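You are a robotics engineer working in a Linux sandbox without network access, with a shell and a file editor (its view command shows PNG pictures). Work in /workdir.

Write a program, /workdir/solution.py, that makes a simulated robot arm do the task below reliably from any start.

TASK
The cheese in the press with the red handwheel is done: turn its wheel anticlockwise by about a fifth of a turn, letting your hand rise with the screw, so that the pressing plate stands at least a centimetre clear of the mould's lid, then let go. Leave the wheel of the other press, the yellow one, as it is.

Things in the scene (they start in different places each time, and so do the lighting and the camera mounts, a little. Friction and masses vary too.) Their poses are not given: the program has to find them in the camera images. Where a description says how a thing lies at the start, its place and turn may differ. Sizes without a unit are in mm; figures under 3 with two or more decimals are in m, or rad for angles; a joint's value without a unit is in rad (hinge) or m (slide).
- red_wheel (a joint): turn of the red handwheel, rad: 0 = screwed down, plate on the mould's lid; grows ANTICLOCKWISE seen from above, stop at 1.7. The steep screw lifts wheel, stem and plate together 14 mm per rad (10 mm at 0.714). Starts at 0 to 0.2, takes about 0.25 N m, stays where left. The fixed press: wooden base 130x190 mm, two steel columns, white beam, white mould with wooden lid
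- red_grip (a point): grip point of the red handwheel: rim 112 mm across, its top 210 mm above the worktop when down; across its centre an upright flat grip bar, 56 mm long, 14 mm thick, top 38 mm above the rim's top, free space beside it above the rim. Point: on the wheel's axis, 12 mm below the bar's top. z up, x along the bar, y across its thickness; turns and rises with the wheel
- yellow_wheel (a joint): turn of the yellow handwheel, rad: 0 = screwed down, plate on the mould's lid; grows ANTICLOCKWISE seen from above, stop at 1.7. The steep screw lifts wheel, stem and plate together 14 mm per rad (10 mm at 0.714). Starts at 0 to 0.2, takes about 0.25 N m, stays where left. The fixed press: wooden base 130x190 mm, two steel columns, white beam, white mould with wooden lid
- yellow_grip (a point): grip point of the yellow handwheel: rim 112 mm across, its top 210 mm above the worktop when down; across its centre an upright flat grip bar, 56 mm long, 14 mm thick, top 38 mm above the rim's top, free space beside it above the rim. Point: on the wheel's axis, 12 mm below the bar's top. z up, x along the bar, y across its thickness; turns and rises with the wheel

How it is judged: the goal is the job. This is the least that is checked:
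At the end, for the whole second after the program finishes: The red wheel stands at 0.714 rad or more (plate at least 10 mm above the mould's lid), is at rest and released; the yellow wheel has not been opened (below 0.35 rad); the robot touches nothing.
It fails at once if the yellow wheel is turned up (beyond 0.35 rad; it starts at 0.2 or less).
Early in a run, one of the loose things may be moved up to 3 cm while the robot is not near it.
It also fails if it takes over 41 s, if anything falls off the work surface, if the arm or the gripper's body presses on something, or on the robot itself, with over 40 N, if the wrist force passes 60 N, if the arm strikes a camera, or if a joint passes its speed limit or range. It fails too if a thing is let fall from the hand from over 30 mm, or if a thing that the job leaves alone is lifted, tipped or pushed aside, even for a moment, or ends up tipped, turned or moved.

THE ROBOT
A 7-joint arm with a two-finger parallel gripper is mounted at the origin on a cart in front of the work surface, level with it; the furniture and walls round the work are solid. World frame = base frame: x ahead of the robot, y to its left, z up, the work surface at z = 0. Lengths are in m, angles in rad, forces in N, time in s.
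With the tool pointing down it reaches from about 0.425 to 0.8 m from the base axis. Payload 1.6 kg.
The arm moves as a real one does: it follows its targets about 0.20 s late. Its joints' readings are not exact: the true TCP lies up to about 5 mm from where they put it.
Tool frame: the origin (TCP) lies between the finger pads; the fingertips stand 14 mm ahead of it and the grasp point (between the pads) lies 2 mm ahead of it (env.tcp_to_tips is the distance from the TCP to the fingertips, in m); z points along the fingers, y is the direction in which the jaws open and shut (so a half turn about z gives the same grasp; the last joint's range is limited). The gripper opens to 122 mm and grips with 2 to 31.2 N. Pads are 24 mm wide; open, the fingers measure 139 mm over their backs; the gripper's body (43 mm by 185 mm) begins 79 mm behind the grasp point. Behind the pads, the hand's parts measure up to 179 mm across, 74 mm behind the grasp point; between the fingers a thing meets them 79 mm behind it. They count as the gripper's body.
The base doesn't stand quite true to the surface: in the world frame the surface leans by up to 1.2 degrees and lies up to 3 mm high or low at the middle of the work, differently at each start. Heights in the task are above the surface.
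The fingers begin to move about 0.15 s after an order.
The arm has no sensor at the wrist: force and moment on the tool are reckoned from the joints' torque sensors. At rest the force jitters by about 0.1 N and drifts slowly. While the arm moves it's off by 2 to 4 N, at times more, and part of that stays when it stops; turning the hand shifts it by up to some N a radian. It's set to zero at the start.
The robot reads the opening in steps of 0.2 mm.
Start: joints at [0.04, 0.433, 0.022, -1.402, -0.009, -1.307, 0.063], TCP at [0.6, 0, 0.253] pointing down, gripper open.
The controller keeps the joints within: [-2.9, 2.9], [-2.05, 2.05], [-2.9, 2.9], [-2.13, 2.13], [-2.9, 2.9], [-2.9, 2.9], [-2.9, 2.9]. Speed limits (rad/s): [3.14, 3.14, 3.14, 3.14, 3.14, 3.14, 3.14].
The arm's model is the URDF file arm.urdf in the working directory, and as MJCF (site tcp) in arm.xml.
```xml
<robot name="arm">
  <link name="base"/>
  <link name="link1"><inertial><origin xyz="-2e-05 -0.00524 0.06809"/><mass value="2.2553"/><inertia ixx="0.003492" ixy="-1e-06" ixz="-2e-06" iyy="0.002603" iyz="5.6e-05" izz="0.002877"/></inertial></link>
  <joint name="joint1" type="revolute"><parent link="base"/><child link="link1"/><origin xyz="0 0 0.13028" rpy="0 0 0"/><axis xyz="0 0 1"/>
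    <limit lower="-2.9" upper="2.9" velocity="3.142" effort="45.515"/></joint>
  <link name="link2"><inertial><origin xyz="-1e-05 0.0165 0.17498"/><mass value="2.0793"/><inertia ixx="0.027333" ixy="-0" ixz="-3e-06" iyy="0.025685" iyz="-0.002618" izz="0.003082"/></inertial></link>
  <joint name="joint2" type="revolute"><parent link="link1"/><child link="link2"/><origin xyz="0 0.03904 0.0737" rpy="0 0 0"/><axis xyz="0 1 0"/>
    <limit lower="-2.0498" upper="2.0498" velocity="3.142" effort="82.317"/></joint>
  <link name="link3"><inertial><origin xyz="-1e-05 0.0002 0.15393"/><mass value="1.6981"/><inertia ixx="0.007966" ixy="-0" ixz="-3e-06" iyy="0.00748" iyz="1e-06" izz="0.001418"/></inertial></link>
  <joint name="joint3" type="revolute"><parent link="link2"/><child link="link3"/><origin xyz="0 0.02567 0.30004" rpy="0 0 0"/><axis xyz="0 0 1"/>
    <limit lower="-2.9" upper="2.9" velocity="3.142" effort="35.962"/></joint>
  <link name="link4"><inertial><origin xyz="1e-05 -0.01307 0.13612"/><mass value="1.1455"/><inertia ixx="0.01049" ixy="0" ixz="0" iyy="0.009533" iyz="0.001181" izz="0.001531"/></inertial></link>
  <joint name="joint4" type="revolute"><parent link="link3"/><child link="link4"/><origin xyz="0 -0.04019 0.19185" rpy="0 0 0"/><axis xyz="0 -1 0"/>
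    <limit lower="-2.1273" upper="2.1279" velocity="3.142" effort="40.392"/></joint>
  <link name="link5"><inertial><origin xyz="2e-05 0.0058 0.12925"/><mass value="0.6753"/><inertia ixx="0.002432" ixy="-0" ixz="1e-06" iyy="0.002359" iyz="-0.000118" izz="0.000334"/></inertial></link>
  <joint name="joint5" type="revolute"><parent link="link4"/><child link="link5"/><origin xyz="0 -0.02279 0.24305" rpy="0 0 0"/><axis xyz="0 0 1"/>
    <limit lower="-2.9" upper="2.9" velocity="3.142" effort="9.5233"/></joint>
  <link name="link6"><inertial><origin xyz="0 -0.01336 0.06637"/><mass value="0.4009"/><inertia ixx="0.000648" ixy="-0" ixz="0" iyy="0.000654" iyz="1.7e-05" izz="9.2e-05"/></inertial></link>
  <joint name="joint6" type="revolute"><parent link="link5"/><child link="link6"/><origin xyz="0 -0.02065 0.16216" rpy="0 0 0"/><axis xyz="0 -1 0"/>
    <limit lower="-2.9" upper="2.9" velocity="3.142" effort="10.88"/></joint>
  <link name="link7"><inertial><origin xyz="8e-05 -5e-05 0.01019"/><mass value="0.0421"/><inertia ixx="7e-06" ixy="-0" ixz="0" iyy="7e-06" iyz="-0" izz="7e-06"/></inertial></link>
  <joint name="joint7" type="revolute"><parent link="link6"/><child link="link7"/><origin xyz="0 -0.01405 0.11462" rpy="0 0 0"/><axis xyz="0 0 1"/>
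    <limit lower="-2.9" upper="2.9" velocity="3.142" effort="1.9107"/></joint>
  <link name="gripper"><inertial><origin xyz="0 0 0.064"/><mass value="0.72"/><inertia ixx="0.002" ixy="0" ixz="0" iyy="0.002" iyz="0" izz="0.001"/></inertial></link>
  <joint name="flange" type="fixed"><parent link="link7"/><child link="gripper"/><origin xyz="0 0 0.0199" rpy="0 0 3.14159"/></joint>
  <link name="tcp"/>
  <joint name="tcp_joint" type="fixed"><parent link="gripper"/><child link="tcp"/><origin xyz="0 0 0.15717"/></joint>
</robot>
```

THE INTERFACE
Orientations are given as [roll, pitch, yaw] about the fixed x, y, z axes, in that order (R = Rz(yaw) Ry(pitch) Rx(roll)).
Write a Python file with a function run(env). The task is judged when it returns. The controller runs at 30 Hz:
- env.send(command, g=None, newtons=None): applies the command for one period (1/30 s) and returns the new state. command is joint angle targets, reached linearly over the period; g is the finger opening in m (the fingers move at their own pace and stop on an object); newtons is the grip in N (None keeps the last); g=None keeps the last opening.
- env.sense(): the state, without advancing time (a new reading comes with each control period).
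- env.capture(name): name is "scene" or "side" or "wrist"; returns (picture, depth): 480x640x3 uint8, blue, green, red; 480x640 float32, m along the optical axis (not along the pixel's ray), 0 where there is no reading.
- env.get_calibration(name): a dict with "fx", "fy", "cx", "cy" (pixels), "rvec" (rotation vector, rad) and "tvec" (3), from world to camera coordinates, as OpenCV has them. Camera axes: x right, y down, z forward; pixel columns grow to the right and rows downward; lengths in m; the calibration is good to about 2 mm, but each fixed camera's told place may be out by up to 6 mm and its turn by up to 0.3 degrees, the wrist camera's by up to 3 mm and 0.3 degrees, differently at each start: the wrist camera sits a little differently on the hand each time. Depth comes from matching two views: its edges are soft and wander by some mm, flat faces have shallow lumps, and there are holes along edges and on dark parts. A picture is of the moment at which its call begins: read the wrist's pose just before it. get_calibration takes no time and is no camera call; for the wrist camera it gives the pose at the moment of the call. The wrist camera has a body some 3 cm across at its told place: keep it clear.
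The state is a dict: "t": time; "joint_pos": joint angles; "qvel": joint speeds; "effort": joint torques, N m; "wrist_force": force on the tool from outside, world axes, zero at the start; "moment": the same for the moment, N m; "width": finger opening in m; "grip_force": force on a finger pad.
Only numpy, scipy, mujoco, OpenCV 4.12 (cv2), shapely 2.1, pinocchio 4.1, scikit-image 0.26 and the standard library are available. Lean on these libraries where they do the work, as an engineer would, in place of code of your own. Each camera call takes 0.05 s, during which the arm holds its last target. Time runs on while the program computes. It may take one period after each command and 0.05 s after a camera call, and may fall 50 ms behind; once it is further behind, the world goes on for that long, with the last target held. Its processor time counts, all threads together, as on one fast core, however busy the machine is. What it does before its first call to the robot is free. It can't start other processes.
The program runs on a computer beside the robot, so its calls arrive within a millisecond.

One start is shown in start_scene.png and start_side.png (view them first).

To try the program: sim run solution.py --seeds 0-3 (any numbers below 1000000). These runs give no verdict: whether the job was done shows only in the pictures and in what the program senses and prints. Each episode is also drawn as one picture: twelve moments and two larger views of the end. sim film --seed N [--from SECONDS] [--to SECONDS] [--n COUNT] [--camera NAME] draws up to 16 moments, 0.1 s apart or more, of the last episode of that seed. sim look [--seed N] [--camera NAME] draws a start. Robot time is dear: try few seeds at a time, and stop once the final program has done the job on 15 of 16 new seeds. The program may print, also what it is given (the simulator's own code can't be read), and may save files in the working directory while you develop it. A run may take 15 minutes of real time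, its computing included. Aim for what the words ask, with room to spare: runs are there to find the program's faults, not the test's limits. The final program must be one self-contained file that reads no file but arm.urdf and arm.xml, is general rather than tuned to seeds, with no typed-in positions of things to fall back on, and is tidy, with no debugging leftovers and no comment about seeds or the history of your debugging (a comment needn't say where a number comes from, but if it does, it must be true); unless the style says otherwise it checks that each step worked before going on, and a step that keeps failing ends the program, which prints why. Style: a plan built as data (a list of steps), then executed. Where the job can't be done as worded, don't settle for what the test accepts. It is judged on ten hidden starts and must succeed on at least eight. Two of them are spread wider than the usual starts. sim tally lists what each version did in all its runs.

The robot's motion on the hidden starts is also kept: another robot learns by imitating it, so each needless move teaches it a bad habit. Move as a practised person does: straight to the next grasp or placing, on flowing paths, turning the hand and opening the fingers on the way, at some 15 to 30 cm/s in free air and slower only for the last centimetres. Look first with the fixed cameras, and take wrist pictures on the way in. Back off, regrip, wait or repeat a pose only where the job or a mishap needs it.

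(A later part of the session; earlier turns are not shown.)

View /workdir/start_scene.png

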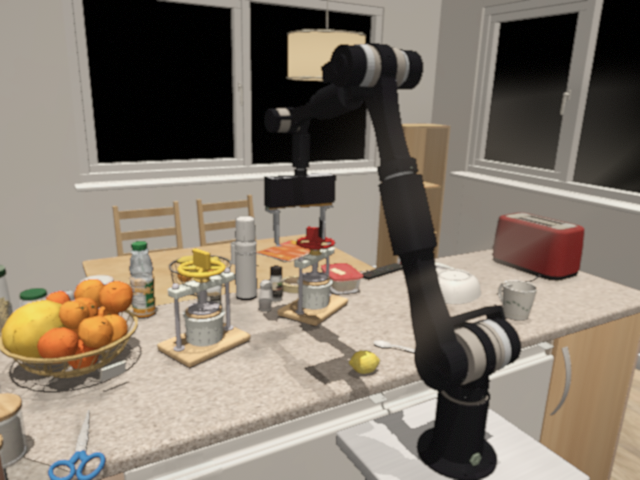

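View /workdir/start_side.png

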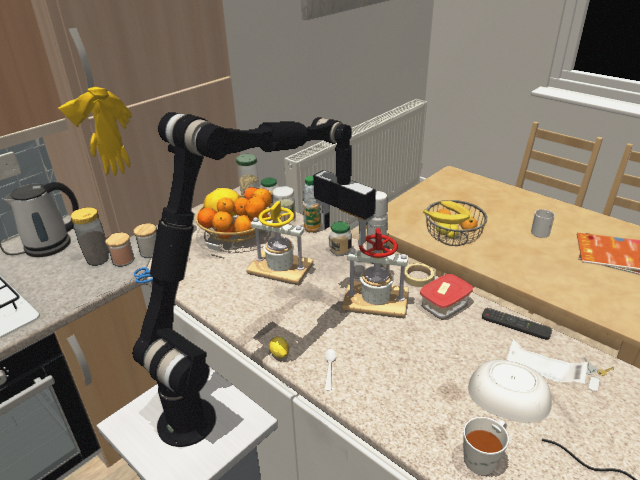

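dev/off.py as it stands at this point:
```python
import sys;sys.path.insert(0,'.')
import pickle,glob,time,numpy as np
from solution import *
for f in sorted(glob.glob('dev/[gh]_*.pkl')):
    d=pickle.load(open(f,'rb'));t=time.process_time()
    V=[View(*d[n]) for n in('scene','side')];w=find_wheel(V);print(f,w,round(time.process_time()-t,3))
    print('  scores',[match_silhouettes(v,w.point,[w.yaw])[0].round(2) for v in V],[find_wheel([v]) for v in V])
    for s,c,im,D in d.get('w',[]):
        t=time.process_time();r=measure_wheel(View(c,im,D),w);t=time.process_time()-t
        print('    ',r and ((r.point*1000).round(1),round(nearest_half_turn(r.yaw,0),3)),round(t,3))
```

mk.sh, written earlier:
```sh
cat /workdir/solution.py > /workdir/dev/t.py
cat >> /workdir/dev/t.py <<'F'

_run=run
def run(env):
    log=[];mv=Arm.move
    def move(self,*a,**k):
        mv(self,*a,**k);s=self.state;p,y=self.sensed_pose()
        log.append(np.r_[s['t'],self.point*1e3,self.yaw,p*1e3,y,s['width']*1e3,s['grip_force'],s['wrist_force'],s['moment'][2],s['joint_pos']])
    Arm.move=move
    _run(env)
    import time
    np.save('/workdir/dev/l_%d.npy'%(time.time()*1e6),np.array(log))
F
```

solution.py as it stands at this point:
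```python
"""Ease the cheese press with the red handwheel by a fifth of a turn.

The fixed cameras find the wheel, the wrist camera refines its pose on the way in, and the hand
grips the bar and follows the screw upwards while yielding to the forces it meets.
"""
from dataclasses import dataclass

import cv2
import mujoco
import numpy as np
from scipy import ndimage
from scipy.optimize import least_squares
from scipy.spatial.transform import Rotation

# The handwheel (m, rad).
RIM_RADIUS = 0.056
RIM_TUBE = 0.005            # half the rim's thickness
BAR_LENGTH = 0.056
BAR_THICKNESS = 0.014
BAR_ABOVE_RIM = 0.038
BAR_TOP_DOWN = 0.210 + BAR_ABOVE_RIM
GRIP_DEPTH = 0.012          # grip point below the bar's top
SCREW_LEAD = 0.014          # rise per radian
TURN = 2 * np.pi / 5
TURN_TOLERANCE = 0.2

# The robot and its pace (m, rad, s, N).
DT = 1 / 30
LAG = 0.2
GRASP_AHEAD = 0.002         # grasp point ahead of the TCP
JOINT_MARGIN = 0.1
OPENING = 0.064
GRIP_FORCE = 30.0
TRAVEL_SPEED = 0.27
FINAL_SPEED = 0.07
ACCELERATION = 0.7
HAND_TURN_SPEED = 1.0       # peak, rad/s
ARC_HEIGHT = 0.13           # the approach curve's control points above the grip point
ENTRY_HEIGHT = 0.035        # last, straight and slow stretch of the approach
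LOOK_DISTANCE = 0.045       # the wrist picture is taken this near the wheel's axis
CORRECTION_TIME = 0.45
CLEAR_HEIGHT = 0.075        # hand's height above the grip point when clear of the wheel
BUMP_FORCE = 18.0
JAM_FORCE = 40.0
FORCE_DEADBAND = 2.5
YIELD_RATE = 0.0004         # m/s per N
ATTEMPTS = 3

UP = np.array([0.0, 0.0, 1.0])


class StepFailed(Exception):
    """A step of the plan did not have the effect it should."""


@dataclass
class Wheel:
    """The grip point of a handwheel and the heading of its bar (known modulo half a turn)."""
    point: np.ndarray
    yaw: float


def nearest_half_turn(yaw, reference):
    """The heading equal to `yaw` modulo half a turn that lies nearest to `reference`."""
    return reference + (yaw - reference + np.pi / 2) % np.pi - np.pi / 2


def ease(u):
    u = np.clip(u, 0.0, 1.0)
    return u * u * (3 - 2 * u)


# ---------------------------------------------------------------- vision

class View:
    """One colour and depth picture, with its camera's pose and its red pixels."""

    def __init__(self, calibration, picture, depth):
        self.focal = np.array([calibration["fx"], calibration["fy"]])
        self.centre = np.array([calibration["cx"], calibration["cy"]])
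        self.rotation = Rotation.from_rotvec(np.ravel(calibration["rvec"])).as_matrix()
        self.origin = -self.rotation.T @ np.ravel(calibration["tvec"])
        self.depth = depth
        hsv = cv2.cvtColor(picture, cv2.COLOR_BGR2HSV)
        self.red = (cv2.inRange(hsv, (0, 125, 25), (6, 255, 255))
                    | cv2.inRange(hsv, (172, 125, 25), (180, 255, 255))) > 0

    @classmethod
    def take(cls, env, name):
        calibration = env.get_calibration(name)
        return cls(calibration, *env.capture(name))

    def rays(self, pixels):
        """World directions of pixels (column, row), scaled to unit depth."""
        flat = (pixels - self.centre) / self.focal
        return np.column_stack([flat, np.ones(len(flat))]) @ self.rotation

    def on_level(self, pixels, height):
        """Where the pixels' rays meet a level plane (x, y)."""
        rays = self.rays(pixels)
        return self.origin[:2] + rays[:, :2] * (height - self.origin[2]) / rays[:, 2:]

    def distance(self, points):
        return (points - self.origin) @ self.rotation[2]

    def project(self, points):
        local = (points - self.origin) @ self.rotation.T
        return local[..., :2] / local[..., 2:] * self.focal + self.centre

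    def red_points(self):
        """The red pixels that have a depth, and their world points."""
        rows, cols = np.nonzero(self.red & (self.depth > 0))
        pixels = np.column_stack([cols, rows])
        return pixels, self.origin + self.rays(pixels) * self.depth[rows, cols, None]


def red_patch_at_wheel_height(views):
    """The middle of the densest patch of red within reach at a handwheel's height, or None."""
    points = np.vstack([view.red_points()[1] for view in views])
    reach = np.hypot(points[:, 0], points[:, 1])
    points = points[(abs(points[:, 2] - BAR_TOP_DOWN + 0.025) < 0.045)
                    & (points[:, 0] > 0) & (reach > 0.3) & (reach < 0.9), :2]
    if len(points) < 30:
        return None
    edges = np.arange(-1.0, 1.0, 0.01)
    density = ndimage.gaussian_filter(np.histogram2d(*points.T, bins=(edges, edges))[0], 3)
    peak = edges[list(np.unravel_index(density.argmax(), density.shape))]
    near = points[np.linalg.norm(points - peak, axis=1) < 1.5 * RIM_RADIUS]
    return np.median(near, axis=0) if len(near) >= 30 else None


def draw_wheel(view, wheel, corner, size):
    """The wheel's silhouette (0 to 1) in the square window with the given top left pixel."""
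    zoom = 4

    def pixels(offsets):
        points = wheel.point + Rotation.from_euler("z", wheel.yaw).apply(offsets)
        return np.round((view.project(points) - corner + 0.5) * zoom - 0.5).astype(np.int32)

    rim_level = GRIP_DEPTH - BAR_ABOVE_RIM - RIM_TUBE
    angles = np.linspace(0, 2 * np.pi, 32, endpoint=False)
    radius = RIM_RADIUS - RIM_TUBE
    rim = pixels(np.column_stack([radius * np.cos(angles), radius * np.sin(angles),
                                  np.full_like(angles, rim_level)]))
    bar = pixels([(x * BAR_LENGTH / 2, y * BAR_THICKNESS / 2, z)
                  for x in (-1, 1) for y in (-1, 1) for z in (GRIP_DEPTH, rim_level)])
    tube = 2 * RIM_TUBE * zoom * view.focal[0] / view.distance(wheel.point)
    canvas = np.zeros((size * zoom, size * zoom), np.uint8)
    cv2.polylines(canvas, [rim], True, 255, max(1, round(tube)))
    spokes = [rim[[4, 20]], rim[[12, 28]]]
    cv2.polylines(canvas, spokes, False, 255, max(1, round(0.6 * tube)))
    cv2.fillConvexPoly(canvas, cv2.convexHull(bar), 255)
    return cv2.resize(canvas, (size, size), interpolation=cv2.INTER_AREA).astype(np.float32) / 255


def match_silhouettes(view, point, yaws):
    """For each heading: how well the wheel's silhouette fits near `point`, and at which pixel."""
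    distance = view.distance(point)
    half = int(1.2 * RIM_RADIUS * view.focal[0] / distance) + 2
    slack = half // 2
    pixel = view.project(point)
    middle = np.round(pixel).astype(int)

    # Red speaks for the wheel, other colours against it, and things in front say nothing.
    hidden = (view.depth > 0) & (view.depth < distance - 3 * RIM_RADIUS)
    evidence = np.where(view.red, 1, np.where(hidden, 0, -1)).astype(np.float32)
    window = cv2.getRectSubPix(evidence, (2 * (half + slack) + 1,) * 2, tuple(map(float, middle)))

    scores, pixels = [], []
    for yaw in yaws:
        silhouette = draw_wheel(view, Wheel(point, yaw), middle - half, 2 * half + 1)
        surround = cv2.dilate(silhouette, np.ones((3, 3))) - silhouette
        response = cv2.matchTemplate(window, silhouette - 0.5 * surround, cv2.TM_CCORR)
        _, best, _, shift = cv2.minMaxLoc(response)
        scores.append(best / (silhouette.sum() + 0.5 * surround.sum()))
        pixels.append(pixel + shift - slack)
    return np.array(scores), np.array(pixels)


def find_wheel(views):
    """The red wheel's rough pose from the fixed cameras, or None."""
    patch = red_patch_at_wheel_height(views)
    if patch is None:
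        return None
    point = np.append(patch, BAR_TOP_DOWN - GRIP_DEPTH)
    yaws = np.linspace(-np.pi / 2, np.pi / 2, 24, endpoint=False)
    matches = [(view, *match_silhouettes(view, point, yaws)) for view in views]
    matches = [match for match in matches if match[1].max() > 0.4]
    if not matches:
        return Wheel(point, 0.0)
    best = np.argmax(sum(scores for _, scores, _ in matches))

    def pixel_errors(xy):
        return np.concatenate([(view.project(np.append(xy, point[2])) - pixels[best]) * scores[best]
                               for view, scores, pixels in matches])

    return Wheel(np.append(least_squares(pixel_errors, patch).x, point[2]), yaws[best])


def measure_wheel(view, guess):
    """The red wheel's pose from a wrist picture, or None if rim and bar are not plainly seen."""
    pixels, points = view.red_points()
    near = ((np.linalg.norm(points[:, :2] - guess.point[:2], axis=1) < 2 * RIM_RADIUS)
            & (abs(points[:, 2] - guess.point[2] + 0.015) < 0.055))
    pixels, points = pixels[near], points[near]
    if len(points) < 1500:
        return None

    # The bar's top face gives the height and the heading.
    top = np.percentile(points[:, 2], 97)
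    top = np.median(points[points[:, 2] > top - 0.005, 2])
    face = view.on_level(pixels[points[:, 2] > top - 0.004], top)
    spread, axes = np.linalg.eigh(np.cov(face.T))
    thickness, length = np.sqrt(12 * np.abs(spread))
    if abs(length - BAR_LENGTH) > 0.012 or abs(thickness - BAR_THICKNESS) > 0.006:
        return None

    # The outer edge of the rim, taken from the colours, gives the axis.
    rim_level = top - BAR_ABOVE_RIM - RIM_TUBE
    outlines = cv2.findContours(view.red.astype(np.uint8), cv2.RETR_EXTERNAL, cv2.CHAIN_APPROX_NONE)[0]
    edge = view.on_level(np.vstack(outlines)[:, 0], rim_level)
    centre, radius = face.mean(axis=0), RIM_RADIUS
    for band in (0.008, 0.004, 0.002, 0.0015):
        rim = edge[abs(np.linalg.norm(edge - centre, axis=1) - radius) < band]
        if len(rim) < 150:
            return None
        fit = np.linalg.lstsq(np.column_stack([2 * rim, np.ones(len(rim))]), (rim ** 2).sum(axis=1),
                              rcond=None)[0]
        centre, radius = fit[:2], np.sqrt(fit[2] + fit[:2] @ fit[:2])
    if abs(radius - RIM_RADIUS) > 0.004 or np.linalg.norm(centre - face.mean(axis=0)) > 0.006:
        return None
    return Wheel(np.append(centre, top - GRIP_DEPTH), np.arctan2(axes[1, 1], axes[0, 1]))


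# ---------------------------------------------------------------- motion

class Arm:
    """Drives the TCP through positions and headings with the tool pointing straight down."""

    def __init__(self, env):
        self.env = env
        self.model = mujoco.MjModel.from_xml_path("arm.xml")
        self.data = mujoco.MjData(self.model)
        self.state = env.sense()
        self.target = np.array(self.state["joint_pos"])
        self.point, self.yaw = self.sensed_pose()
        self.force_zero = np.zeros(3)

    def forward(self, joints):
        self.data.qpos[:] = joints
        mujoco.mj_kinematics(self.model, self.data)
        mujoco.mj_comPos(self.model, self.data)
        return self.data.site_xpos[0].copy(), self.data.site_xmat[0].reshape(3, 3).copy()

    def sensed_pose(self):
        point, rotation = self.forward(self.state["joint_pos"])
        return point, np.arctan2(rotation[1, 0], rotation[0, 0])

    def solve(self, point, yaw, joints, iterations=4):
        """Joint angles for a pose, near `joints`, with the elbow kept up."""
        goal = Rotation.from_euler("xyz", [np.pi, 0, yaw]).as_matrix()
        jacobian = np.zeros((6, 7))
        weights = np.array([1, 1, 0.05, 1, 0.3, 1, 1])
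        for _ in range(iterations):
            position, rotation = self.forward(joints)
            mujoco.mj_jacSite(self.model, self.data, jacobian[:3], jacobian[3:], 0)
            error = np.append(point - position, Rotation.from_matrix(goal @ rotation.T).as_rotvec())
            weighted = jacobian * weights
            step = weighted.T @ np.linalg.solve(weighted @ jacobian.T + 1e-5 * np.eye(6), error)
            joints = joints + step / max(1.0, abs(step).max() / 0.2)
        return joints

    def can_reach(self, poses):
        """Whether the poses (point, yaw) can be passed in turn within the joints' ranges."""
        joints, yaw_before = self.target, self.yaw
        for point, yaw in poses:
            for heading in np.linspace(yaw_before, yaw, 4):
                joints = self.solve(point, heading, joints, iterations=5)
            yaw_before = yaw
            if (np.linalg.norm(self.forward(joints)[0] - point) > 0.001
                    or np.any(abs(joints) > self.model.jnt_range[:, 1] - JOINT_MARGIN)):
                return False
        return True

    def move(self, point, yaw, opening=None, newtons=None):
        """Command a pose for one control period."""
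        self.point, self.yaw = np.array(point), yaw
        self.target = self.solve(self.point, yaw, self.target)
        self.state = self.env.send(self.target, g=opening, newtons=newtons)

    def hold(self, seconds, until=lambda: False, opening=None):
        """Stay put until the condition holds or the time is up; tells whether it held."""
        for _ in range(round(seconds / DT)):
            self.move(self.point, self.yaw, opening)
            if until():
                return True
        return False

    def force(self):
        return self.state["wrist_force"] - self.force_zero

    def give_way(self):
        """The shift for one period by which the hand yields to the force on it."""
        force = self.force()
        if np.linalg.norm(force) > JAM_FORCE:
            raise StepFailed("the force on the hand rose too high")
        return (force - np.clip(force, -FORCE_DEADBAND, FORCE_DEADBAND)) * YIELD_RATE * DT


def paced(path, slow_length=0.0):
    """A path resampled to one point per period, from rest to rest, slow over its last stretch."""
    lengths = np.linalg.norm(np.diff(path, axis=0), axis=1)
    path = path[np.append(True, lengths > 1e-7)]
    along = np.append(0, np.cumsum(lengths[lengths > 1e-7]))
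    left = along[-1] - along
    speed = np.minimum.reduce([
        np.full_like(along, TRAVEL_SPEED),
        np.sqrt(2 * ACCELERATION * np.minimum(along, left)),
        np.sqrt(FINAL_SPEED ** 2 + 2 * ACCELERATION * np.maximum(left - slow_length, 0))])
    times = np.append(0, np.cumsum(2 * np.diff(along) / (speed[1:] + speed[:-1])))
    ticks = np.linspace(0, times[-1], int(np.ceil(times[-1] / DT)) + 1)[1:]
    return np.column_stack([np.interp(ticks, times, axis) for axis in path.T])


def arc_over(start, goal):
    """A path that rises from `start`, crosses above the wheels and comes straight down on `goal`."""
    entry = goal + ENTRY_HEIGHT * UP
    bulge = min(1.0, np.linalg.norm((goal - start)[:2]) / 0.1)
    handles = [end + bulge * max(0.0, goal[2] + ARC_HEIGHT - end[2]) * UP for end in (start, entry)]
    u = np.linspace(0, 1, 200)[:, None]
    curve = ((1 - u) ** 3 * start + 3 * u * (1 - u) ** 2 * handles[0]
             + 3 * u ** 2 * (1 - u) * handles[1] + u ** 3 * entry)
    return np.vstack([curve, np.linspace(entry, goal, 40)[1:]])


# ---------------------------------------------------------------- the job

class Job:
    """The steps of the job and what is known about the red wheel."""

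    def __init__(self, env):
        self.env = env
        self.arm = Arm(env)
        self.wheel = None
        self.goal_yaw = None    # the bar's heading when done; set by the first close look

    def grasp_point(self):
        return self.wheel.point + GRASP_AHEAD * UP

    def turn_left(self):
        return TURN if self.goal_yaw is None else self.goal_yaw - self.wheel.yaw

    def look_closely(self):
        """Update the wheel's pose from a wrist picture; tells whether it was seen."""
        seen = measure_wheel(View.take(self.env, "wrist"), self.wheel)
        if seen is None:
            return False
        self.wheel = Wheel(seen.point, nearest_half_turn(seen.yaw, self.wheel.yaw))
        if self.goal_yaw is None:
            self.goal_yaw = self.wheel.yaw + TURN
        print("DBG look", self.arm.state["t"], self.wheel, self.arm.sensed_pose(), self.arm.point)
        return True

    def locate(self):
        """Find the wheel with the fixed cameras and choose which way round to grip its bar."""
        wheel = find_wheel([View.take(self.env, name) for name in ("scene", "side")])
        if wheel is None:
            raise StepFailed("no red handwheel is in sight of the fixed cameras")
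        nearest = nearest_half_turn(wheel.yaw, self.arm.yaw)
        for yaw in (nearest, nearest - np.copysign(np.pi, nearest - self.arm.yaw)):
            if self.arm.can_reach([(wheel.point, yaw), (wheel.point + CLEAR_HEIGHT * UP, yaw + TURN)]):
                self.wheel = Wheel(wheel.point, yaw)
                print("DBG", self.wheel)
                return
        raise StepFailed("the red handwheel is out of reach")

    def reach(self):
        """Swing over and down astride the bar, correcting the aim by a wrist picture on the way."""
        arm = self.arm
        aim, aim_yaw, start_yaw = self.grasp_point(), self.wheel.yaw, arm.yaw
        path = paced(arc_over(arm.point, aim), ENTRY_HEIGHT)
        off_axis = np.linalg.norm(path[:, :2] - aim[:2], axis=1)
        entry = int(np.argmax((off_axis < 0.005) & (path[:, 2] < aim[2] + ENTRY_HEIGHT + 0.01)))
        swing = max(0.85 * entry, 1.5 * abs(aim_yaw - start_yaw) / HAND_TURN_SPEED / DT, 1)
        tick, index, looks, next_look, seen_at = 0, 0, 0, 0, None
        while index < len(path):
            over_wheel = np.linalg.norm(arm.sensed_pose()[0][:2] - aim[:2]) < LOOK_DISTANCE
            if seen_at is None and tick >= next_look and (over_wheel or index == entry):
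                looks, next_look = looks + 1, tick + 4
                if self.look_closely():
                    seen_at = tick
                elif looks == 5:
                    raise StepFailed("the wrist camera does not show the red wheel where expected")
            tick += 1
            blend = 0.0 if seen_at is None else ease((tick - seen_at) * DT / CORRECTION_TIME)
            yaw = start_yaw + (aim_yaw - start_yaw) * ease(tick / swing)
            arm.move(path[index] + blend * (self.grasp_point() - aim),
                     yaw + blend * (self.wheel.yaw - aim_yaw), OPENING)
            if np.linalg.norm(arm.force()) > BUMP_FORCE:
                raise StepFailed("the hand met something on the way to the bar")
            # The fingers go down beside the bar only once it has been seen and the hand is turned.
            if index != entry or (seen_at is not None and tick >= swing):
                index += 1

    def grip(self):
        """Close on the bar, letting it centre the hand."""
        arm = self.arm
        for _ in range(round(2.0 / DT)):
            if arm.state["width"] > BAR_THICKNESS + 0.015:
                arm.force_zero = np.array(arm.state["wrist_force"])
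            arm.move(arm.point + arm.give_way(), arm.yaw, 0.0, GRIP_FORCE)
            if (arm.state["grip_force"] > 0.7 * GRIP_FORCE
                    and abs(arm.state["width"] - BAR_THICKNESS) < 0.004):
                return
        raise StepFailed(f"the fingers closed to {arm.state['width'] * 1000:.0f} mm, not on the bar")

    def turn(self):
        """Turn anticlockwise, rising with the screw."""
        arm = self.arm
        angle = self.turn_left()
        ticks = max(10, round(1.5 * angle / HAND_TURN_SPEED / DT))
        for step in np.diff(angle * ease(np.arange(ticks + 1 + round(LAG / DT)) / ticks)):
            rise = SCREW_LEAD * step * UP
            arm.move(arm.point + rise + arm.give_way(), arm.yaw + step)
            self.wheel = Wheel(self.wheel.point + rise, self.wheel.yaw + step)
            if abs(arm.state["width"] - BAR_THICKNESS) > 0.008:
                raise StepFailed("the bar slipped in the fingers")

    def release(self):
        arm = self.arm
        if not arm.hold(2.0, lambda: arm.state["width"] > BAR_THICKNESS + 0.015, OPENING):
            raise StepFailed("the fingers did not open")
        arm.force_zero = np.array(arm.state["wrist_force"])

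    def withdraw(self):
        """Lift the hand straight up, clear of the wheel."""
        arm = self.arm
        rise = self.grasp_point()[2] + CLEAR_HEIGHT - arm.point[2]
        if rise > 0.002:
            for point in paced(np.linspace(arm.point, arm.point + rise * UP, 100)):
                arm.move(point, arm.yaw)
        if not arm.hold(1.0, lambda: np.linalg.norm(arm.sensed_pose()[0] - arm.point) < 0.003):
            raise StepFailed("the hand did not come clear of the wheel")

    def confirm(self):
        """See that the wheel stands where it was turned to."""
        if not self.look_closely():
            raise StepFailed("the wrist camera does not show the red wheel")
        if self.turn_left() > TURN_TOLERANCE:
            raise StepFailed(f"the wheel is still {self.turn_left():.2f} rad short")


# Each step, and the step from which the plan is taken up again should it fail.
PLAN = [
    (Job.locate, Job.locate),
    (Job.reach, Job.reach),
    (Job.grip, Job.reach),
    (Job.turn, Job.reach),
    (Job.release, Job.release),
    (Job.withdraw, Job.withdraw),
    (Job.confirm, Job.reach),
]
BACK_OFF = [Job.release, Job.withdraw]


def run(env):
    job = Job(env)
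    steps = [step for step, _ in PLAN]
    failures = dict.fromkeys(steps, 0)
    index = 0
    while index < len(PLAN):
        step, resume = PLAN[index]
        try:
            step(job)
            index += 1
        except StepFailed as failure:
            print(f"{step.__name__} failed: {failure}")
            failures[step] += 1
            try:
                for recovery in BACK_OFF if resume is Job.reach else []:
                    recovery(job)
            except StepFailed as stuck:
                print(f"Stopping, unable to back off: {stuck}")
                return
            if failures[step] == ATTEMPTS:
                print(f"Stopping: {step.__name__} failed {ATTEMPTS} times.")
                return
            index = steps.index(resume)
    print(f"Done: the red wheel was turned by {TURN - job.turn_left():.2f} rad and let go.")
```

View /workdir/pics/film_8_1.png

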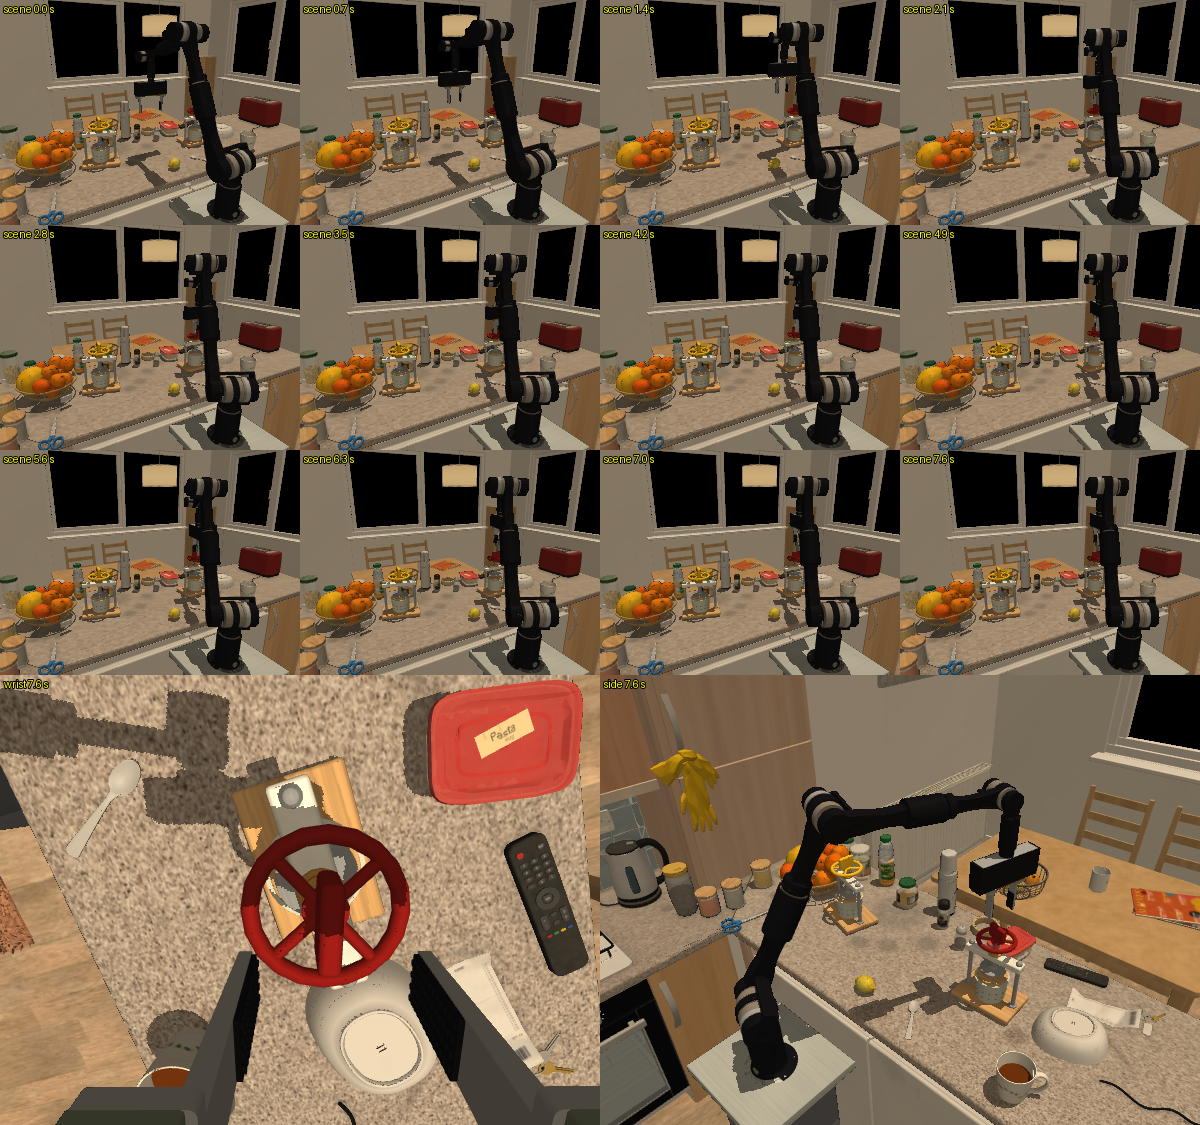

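```bash
cd /workdir; python3 - <<'E'
import numpy as np,glob
for f in sorted(glob.glob('dev/l_*')):
    L=np.load(f);v=np.diff(L[:,15:],axis=0)/np.diff(L[:,0])[:,None];print(abs(v).max(0).round(2),L[abs(v).argmax(0),0].round(2))
s=open('solution.py').read()
a=s.index("    def reach(self):");b=s.index("    def grip(self):")
s=s[:a]+'''    def reach(self):
        """Swing over and down astride the bar, correcting the aim by a wrist picture on the way."""
        arm = self.arm
        aim, aim_yaw, start_yaw = self.grasp_point(), self.wheel.yaw, arm.yaw
        path = paced(arc_over(arm.point, aim), ENTRY_HEIGHT)
        entry = int(np.argmax(np.linalg.norm(path - aim, axis=1) < ENTRY_HEIGHT))
        swing = max(0.85 * entry * DT, turning_time(aim_yaw - start_yaw), DT)
        clock, index, looks, next_look, seen_at = 0.0, 0, 0, 0.0, None
        while True:
            over_wheel = np.linalg.norm(arm.sensed_pose()[0][:2] - aim[:2]) < LOOK_DISTANCE
            if seen_at is None and clock >= next_look and (over_wheel or index == entry):
                looks, next_look = looks + 1, clock + LOOK_INTERVAL
                if self.look_closely():
                    seen_at = clock
                elif looks == MAX_LOOKS:
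                    raise StepFailed("the wrist camera does not show the red wheel where expected")
            clock += DT
            shift, twist = self.grasp_point() - aim, self.wheel.yaw - aim_yaw
            correcting = max(CORRECTION_TIME, turning_time(twist), 10 * np.linalg.norm(shift))
            blend = 0.0 if seen_at is None else ease((clock - seen_at) / correcting)
            yaw = start_yaw + (aim_yaw - start_yaw) * ease(clock / swing) + blend * twist
            arm.move(path[index] + blend * shift, yaw, OPENING)
            if np.linalg.norm(arm.force()) > BUMP_FORCE:
                raise StepFailed("the hand met something on the way to the bar")

            # The fingers go down beside the bar only once it has been seen and they are in line.
            in_line = (seen_at is not None and abs(yaw - self.wheel.yaw) < 0.25
                       and (1 - blend) * np.linalg.norm(shift[:2]) < 0.015)
            if index < len(path) - 1:
                if index != entry or in_line:
                    index += 1
            elif blend == 1 and clock >= swing:
                return

'''+s[b:]
s=s.replace('''def paced(''','''def turning_time(angle):
    """How long an eased turn of the hand takes."""
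    return 1.5 * abs(angle) / HAND_TURN_SPEED


def paced(''')
s=s.replace("max(10, round(1.5 * angle / HAND_TURN_SPEED / DT))","max(10, round(turning_time(angle) / DT))")
s=s.replace("CORRECTION_TIME = 0.45\n","LOOK_INTERVAL = 0.13\nMAX_LOOKS = 5\nCORRECTION_TIME = 0.45\n")
s=s.replace('''grip its bar."""
''','''grip its bar."""
        if self.goal_yaw is not None:   # the wrist camera has already measured it, and better
            return
''')
a=s.index("# Each step, and")
s=s[:a]+'''# Each row: a step; what to do if it fails; the step from which the plan then goes on.
BACK_OFF = [Job.release, Job.withdraw]
PLAN = [
    (Job.locate, [], Job.locate),
    (Job.reach, BACK_OFF, Job.locate),
    (Job.grip, BACK_OFF, Job.reach),
    (Job.turn, BACK_OFF, Job.reach),
    (Job.release, [], Job.release),
    (Job.withdraw, [], Job.withdraw),
    (Job.confirm, [], Job.reach),
]


def run(env):
    job = Job(env)
    steps = [row[0] for row in PLAN]
    failures = dict.fromkeys(steps, 0)
    index = 0
    while index < len(PLAN):
        step, recovery, resume = PLAN[index]
        try:
            step(job)
            index += 1
        except StepFailed as failure:
            print(f"{step.__name__} failed: {failure}")
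            failures[step] += 1
            try:
                for action in recovery:
                    action(job)
            except StepFailed as stuck:
                print(f"Stopping, unable to back off: {stuck}")
                return
            if failures[step] == ATTEMPTS:
                print(f"Stopping: {step.__name__} failed {ATTEMPTS} times.")
                return
            index = steps.index(resume)
    print(f"Done: the red wheel was turned by {TURN - job.turn_left():.2f} rad and let go.")
'''
open('solution.py','w').write(s)
E
rm dev/l_*; sh dev/mk.sh; sim run dev/t.py --seeds 5,8,9,10
```

```text
[0.46 0.13 0.11 0.35 0.03 0.44 0.97] [0.97 1.45 0.63 5.52 0.63 0.7  3.72]
[0.44 0.19 0.13 0.35 0.15 0.38 0.98] [1.07 1.63 1.75 5.75 5.18 5.72 4.02]
seed 5: ran (7.67 s)
  peaks (forces smoothed over 0.04 s; joint_speed as a share of its limit): {'wrist_N': 13.04, 'joint_speed': 0.58}
  printed:
    DBG Wheel(point=array([ 0.44974874, -0.31612565,  0.236     ]), yaw=np.float64(-0.2617993877991496))
    DBG look 1.8333 Wheel(point=array([ 0.44912944, -0.31944146,  0.23226996]), yaw=np.float64(-0.23715103811469485)) (array([ 0.46646729, -0.28084263,  0.32553499]), np.float64(-0.2573955746765146)) [ 0.45142256 -0.31249212  0.28972624]
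    DBG look 6.3167 Wheel(point=array([ 0.4497912 , -0.31753529,  0.24988177]), yaw=np.float64(0.9771621999139266)) (array([ 0.45003212, -0.31766063,  0.32491405]), np.float64(1.0240387038768177)) [ 0.44911269 -0.31936729  0.32686288]
    Done: the red wheel was turned by 1.21 rad and let go.
seed 8: ran (7.4 s)
  peaks (forces smoothed over 0.04 s; joint_speed as a share of its limit): {'wrist_N': 13.45, 'joint_speed': 0.52}
  printed:
    DBG Wheel(point=array([0.53670584, 0.27859673, 0.236     ]), yaw=np.float64(0.3926990816987237))
    DBG look 1.5667 Wheel(point=array([0.52900318, 0.2792235 , 0.23906373]), yaw=np.float64(0.40614629766057364)) (array([0.54554936, 0.23668042, 0.32906873]), np.float64(0.3814168324264553)) [0.53805079 0.27251141 0.29589717]
    DBG look 6.05 Wheel(point=array([0.53031387, 0.27659167, 0.25675729]), yaw=np.float64(1.6347878873828785)) (array([0.52987227, 0.27886304, 0.33090698]), np.float64(1.6612330214563287)) [0.52953925 0.2794096  0.33365665]
    Done: the red wheel was turned by 1.23 rad and let go.
seed 9: ran (15.28 s)
  peaks (forces smoothed over 0.04 s; joint_speed as a share of its limit): {'wrist_N': 14.37, 'joint_speed': 0.44}
  printed:
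    DBG Wheel(point=array([ 0.56934514, -0.16687258,  0.236     ]), yaw=np.float64(0.5235987755982987))
    DBG look 1.2 Wheel(point=array([ 0.57575479, -0.17645319,  0.24005069]), yaw=np.float64(0.5907443977547353)) (array([ 0.57538327, -0.12764656,  0.33053121]), np.float64(0.4858175320251363)) [ 0.56998053 -0.16306191  0.29624522]
    confirm failed: the wrist camera does not show the red wheel
    reach failed: the wrist camera does not show the red wheel where expected
    DBG look 7.35 Wheel(point=array([ 0.57679565, -0.17338792,  0.25782286]), yaw=np.float64(1.8301514765867468)) (array([ 0.57618365, -0.17635385,  0.33180628]), np.float64(1.8469441291216175)) [ 0.57575479 -0.17645319  0.33464361]
    confirm failed: the wrist camera does not show the red wheel
    DBG look 10.6 Wheel(point=array([ 0.57684678, -0.17335384,  0.25794133]), yaw=np.float64(1.8402808585913308)) (array([ 0.57703013, -0.17388796,  0.33221747]), np.float64(1.8474161108974034)) [ 0.57679565 -0.17338792  0.33506408]
    confirm failed: the wrist camera does not show the red wheel
    Stopping: confirm failed 3 times.
seed 10: ran (7.23 s)
  peaks (forces smoothed over 0.04 s; joint_speed as a share of its limit): {'wrist_N': 13.09, 'joint_speed': 0.47}
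  printed:
    DBG Wheel(point=array([0.54378121, 0.23147682, 0.236     ]), yaw=np.float64(-0.2617993877991496))
    DBG look 1.4 Wheel(point=array([0.54014931, 0.22410916, 0.2414172 ]), yaw=np.float64(-0.32071503031851956)) (array([0.55313926, 0.19263901, 0.33170927]), np.float64(-0.25034508208429546)) [0.54488943 0.22679342 0.29531621]
    DBG look 5.8833 Wheel(point=array([0.53937527, 0.22036573, 0.25831116]), yaw=np.float64(0.8961852618213619)) (array([0.53833012, 0.22336654, 0.33357946]), np.float64(0.9369669964470496)) [0.5384391  0.22386817 0.33601012]
    Done: the red wheel was turned by 1.22 rad and let go.
seed 5 drawn, picture: /workdir/pics/film_12_5.png
seed 8 drawn, picture: /workdir/pics/film_12_8.png
seed 9 drawn, picture: /workdir/pics/film_12_9.png
seed 10 drawn, picture: /workdir/pics/film_12_10.png
4 run
```

```bash
cd /workdir; cat >> dev/mk.sh <<'E'
cat >> /workdir/dev/t.py <<'F'
_r2=run
def run(env):
    import pickle,time
    shots=[];mw=measure_wheel;init=View.__init__
    def i2(self,*a): init(self,*a);self.raw=a
    View.__init__=i2
    def m2(v,g):
        r=mw(v,g);shots.append((v.raw,g.point,g.yaw,r is not None));return r
    globals()['measure_wheel']=m2
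    _r2(env)
    pickle.dump(shots,open('/workdir/dev/w_%d.pkl'%(time.time()*1e6),'wb'))
F
E
sh dev/mk.sh; sim run dev/t.py --seeds 9 | cut -c1-150
cat > dev/off2.py <<'E'
import sys;sys.path.insert(0,'.')
import pickle,glob,time,numpy as np
from solution import *
S=pickle.load(open(sorted(glob.glob('dev/w_*'))[-1],'rb'));rows=[]
for raw,p,y,ok in S[:3]:
    V=View(*raw);px,P=V.red_points();z=np.zeros((480,640));z[px[:,1],px[:,0]]=P[:,2]
    top=np.percentile(P[P[:,2]>.18,2],97);top=np.median(P[P[:,2]>top-.005,2]);f=V.on_level(px[P[:,2]>top-.004],top)
    print(ok,top,np.sqrt(12*np.linalg.eigvalsh(np.cov(f.T))),f.mean(0))
    rows.append(np.hstack([raw[1],np.dstack([V.red*255]*3).astype('uint8'),cv2.applyColorMap((np.clip((z-top+.02)/.03,0,1)*255).astype('uint8'),cv2.COLORMAP_TURBO)]))
cv2.imwrite('dev/a.png',np.vstack(rows))
E
python3 dev/off2.py
```

View /workdir/dev/a.png

```text
seed 9: ran (15.28 s)
  peaks (forces smoothed over 0.04 s; joint_speed as a share of its limit): {'wrist_N': 14.37, 'joint_speed': 0.44}
  printed:
    DBG Wheel(point=array([ 0.56934514, -0.16687258,  0.236     ]), yaw=np.float64(0.5235987755982987))
    DBG look 1.2 Wheel(point=array([ 0.57575479, -0.17645319,  0.24005069]), yaw=np.float64(0.5907443977547353)) (array([ 0.57538327, -0.12764656,  0.
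    confirm failed: the wrist camera does not show the red wheel
    reach failed: the wrist camera does not show the red wheel where expected
    DBG look 7.35 Wheel(point=array([ 0.57679565, -0.17338792,  0.25782286]), yaw=np.float64(1.8301514765867468)) (array([ 0.57618365, -0.17635385,  0
    confirm failed: the wrist camera does not show the red wheel
    DBG look 10.6 Wheel(point=array([ 0.57684678, -0.17335384,  0.25794133]), yaw=np.float64(1.8402808585913308)) (array([ 0.57703013, -0.17388796,  0
    confirm failed: the wrist camera does not show the red wheel
    Stopping: confirm failed 3 times.
seed 9 drawn, picture: /workdir/pics/film_13_9.png
1 run
True 0.25205958289022407 [0.01511494 0.05194212] [ 0.57780459 -0.1726231 ]
False 0.2699090366173856 [0.03965282 0.06292193] [ 0.57967932 -0.17163506]
False 0.26990409574355256 [0.04000957 0.06613518] [ 0.57998004 -0.17163126]
```

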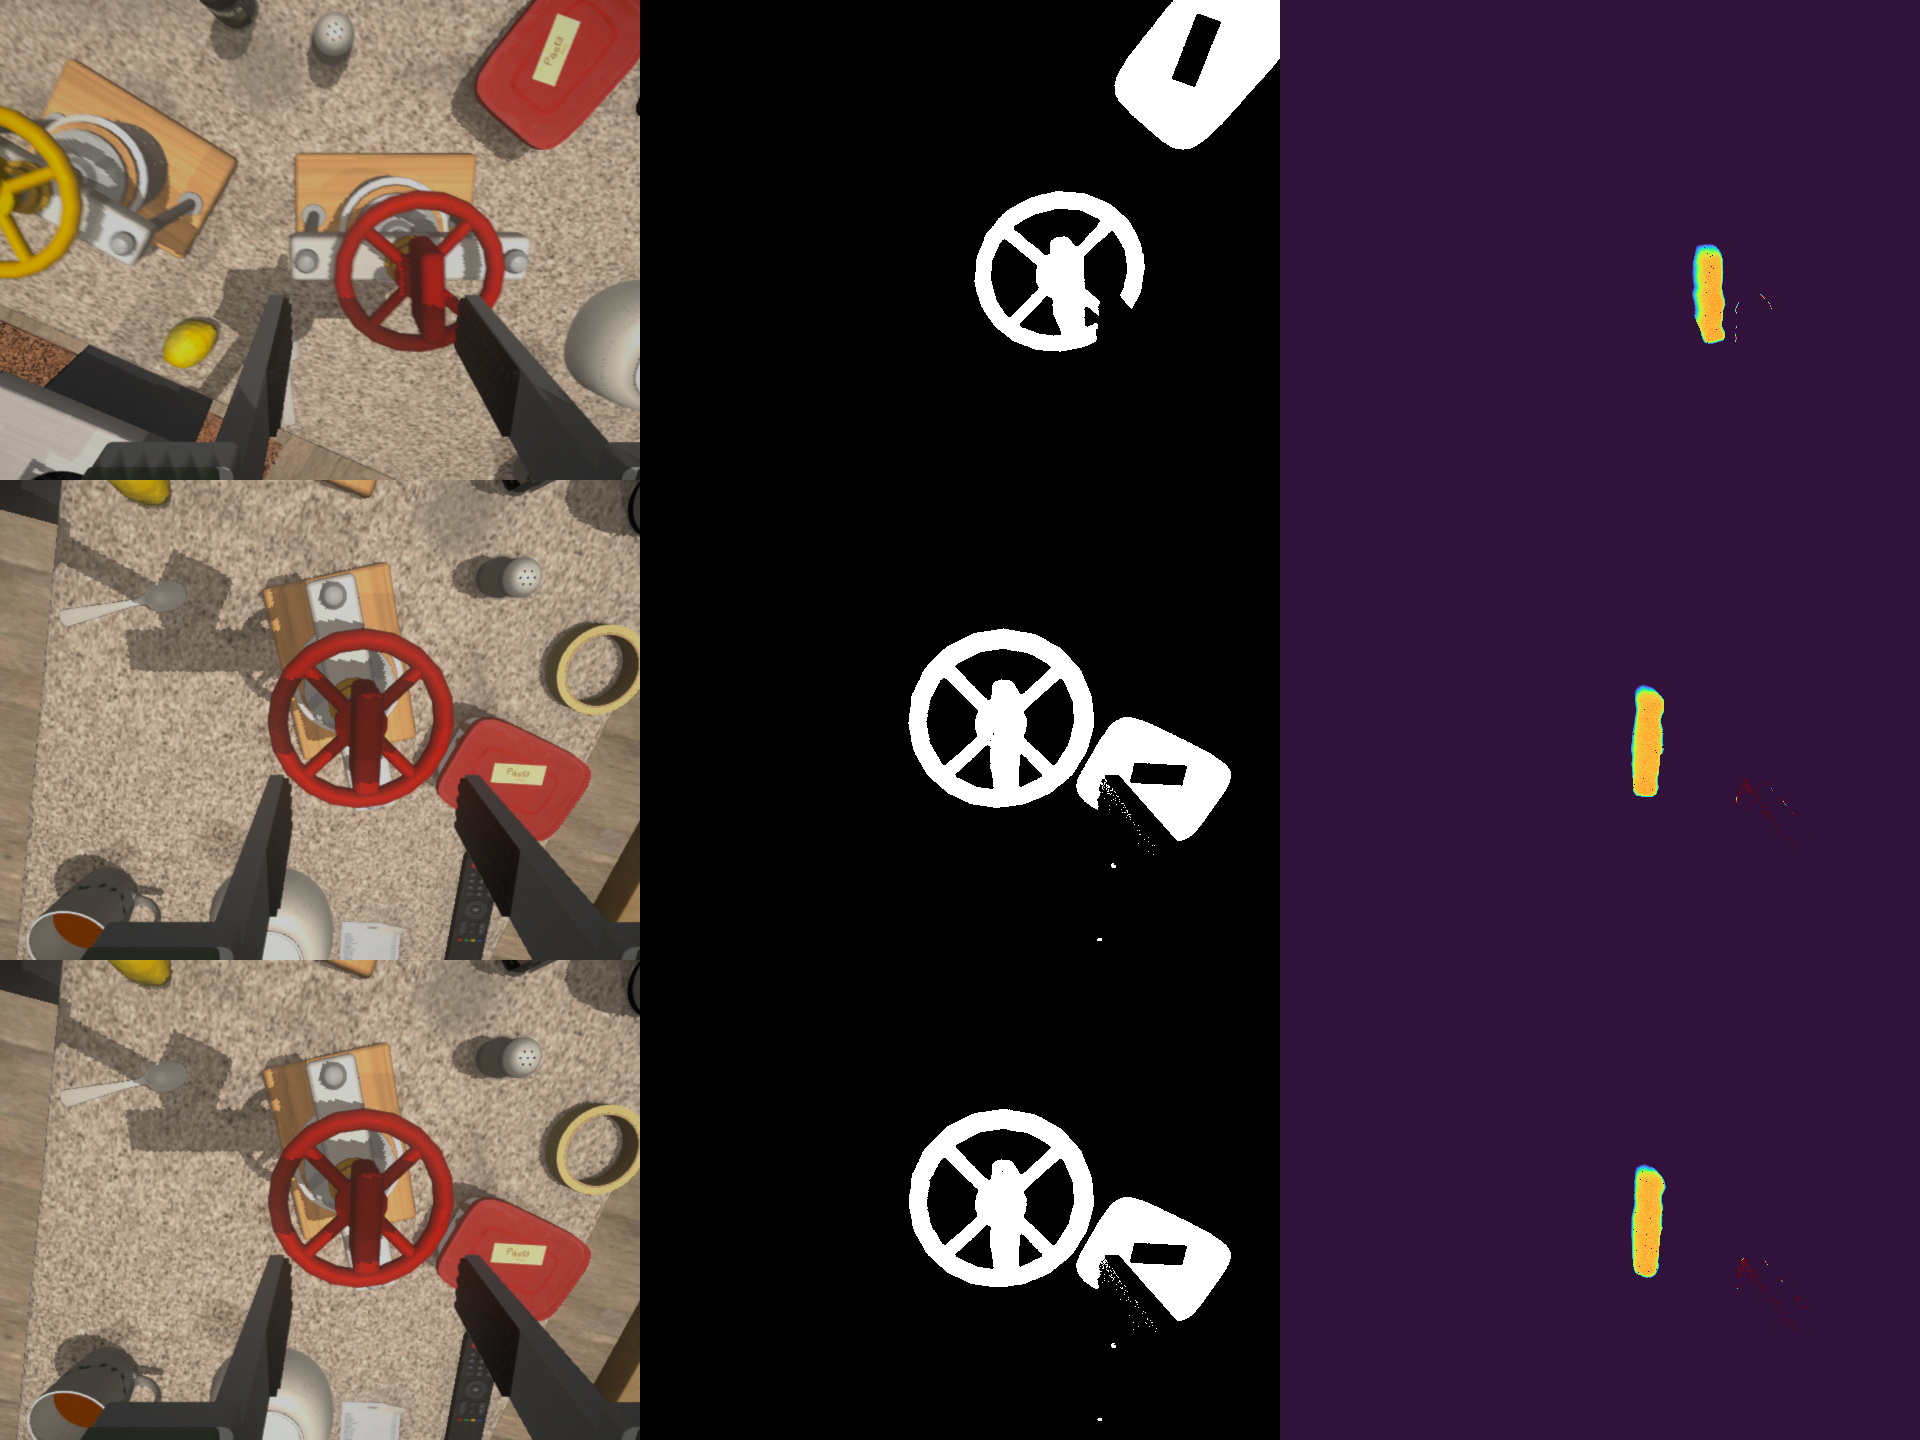

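```bash
cd /workdir; python3 - <<'E'
s=open('solution.py').read()
a=s.index("    top = np.percentile(points[:, 2], 97)");b=s.index("    spread, axes")
s=s[:a]+'''    heights = np.zeros(view.red.shape, np.float32)
    heights[pixels[:, 1], pixels[:, 0]] = points[:, 2]
    heights = cv2.medianBlur(heights, 5)    # drops specks and fills pinholes
    solid = heights[heights > 0]
    if len(solid) < 1500:
        return None
    top = float(np.median(solid[solid > np.percentile(solid, 95) - 0.005]))
    count, labels, stats, _ = cv2.connectedComponentsWithStats((abs(heights - top) < 0.004).astype(np.uint8))
    if count < 2 or stats[1:, cv2.CC_STAT_AREA].max() < 300:
        return None
    face = view.on_level(np.argwhere(labels == 1 + stats[1:, cv2.CC_STAT_AREA].argmax())[:, ::-1], top)
'''+s[b:]
s=s.replace('''    pixels, points = pixels[near], points[near]
    if len(points) < 1500:
        return None
''','''    pixels, points = pixels[near], points[near]
''')
a=s.index("    def confirm(self):");b=s.index("        if self.turn_left() > TURN_TOL")
s=s[:a]+'''    def inspect(self):
        """Measure how the wheel stands now that it is free."""
        if not self.look_closely():
            raise StepFailed("the wrist camera does not show the red wheel")

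    def confirm(self):
'''+s[b:]
s=s.replace("    (Job.confirm, [],","    (Job.inspect, [], Job.inspect),\n    (Job.confirm, [],")
s=s.replace('''    count, labels, stats, _ = cv2.connectedComponentsWithStats((abs(heights - top) < 0.004).astype(np.uint8))
    if count < 2 or stats[1:, cv2.CC_STAT_AREA].max() < 300:
        return None
    face = view.on_level(np.argwhere(labels == 1 + stats[1:, cv2.CC_STAT_AREA].argmax())[:, ::-1], top)
''','''    labels = ndimage.label(abs(heights - top) < 0.004)[0]
    areas = np.bincount(labels[labels > 0], minlength=1)
    if areas.max() < 300:
        return None
    face = view.on_level(np.argwhere(labels == areas.argmax())[:, ::-1], top)
''')
open('solution.py','w').write(s)
E
cat > dev/off3.py <<'E'
import sys;sys.path.insert(0,'.')
import pickle,glob,time,numpy as np
from solution import *
for f in sorted(glob.glob('dev/w_*')):
  for raw,p,y,ok in pickle.load(open(f,'rb')):
    t=time.process_time();r=measure_wheel(View(*raw),Wheel(p,y));print(ok,r,round(time.process_time()-t,3))
E
python3 dev/off3.py; python3 dev/off.py | grep '^    '; rm dev/l_*; sh dev/mk.sh; sim run dev/t.py --seeds 9,11-15 | grep -v drawn | cut -c1-125
```

```text
True Wheel(point=array([ 0.57576765, -0.17643202,  0.24010577]), yaw=np.float64(-2.561555189131636)) 0.01
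False Wheel(point=array([ 0.57679497, -0.17334342,  0.25793576]), yaw=np.float64(1.8203766230371903)) 0.007
False Wheel(point=array([ 0.57677942, -0.17335054,  0.25797155]), yaw=np.float64(1.8280276607002213)) 0.007
False Wheel(point=array([ 0.57677283, -0.17333722,  0.25798857]), yaw=np.float64(1.8250086309373648)) 0.007
False Wheel(point=array([ 0.5767358 , -0.17328038,  0.25802674]), yaw=np.float64(1.8255638621887678)) 0.007
False Wheel(point=array([ 0.57686884, -0.17333277,  0.25791612]), yaw=np.float64(1.8258545067983412)) 0.007
False Wheel(point=array([ 0.57694098, -0.17339727,  0.25792384]), yaw=np.float64(1.8309567433748029)) 0.007
True Wheel(point=array([ 0.57678491, -0.17336836,  0.25789293]), yaw=np.float64(1.823901224455596)) 0.007
False Wheel(point=array([ 0.57680941, -0.17330682,  0.25809338]), yaw=np.float64(1.8399661556056914)) 0.007
True Wheel(point=array([ 0.57683558, -0.1733324 ,  0.25801563]), yaw=np.float64(1.8234333044388924)) 0.007
False Wheel(point=array([ 0.57680065, -0.17329706,  0.25810566]), yaw=np.float64(1.8442204030539824)) 0.007
     None 0.003
     (array([ 564.6, -297. ,  236.7]), np.float64(0.051)) 0.007
     (array([ 564.6, -296.2,  237. ]), np.float64(0.036)) 0.006
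     (array([ 564.7, -295.8,  237.2]), np.float64(0.04)) 0.006
     (array([ 564.8, -295.8,  237.3]), np.float64(0.02)) 0.006
     None 0.002
     (array([524.3, 326.8, 238.2]), np.float64(-0.102)) 0.006
     (array([524.8, 326.3, 238.3]), np.float64(-0.088)) 0.006
     (array([525. , 326.2, 238.5]), np.float64(-0.1)) 0.006
     (array([525. , 326.2, 238.5]), np.float64(-0.084)) 0.007
     None 0.003
     None 0.005
     (array([ 449.4, -319. ,  232.2]), np.float64(-0.261)) 0.006
     (array([ 449.6, -318.8,  232.3]), np.float64(-0.259)) 0.006
     (array([ 449.7, -318.7,  232.3]), np.float64(-0.273)) 0.006
seed 9: ran (7.07 s)
  peaks (forces smoothed over 0.04 s; joint_speed as a share of its limit): {'wrist_N': 14.13, 'joint_speed': 0.45}
  printed:
    DBG Wheel(point=array([ 0.56934514, -0.16687258,  0.236     ]), yaw=np.float64(0.5235987755982987))
    DBG look 1.2 Wheel(point=array([ 0.57576765, -0.17643202,  0.24010577]), yaw=np.float64(0.5800374644581572)) (array([ 0.5
    DBG look 5.7167 Wheel(point=array([ 0.57677402, -0.17334183,  0.2578693 ]), yaw=np.float64(1.814221674537623)) (array([ 0
    Done: the red wheel was turned by 1.23 rad and let go.
seed 11: ran (7.37 s)
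  peaks (forces smoothed over 0.04 s; joint_speed as a share of its limit): {'wrist_N': 10.88, 'joint_speed': 0.51}
  printed:
    DBG Wheel(point=array([0.4633832 , 0.17467826, 0.236     ]), yaw=np.float64(-0.6544984694978736))
    DBG look 1.3667 Wheel(point=array([0.46120355, 0.17173622, 0.23286649]), yaw=np.float64(-0.7230801507939953)) (array([0.4
    DBG look 6.0167 Wheel(point=array([0.46408599, 0.16591828, 0.25035348]), yaw=np.float64(0.5048391652513007)) (array([0.46
    Done: the red wheel was turned by 1.23 rad and let go.
seed 12: ran (7.33 s)
  peaks (forces smoothed over 0.04 s; joint_speed as a share of its limit): {'wrist_N': 10.29, 'joint_speed': 0.46}
  printed:
    DBG Wheel(point=array([ 0.43164653, -0.18389824,  0.236     ]), yaw=np.float64(0.13089969389957457))
    DBG look 1.4333 Wheel(point=array([ 0.43128706, -0.19248956,  0.24429348]), yaw=np.float64(0.0812588739833795)) (array([ 
    DBG look 5.9833 Wheel(point=array([ 0.43052901, -0.19202831,  0.26187193]), yaw=np.float64(1.3263633131247188)) (array([ 
    Done: the red wheel was turned by 1.25 rad and let go.
seed 13: ran (7.0 s)
  peaks (forces smoothed over 0.04 s; joint_speed as a share of its limit): {'wrist_N': 13.59, 'joint_speed': 0.45}
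  printed:
    DBG Wheel(point=array([ 0.48162491, -0.10188015,  0.236     ]), yaw=np.float64(0.13089969389957457))
    DBG look 1.1333 Wheel(point=array([ 0.48068671, -0.10693384,  0.24105605]), yaw=np.float64(0.15508993017759387)) (array([
    DBG look 5.65 Wheel(point=array([ 0.48317164, -0.10533152,  0.25864872]), yaw=np.float64(1.4072179369732596)) (array([ 0.
    Done: the red wheel was turned by 1.25 rad and let go.
seed 14: ran (7.13 s)
  peaks (forces smoothed over 0.04 s; joint_speed as a share of its limit): {'wrist_N': 11.73, 'joint_speed': 0.47}
  printed:
    DBG Wheel(point=array([ 0.42469024, -0.11061181,  0.236     ]), yaw=np.float64(0.7853981633974483))
    DBG look 1.3 Wheel(point=array([ 0.42184803, -0.11888465,  0.23918968]), yaw=np.float64(0.7577252560400134)) (array([ 0.4
    DBG look 5.7833 Wheel(point=array([ 0.42420583, -0.11816692,  0.25653105]), yaw=np.float64(1.9987493349241943)) (array([ 
    Done: the red wheel was turned by 1.24 rad and let go.
seed 15: ran (7.0 s)
  peaks (forces smoothed over 0.04 s; joint_speed as a share of its limit): {'wrist_N': 13.86, 'joint_speed': 0.52}
  printed:
    DBG Wheel(point=array([0.58134169, 0.1609437 , 0.236     ]), yaw=np.float64(-0.5235987755982989))
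    DBG look 1.1333 Wheel(point=array([0.58773152, 0.16576125, 0.24238917]), yaw=np.float64(-0.6420358042154175)) (array([0.5
    DBG look 5.65 Wheel(point=array([0.58441789, 0.16151161, 0.25886934]), yaw=np.float64(0.5884645204724941)) (array([0.5845
    Done: the red wheel was turned by 1.23 rad and let go.
6 run
```

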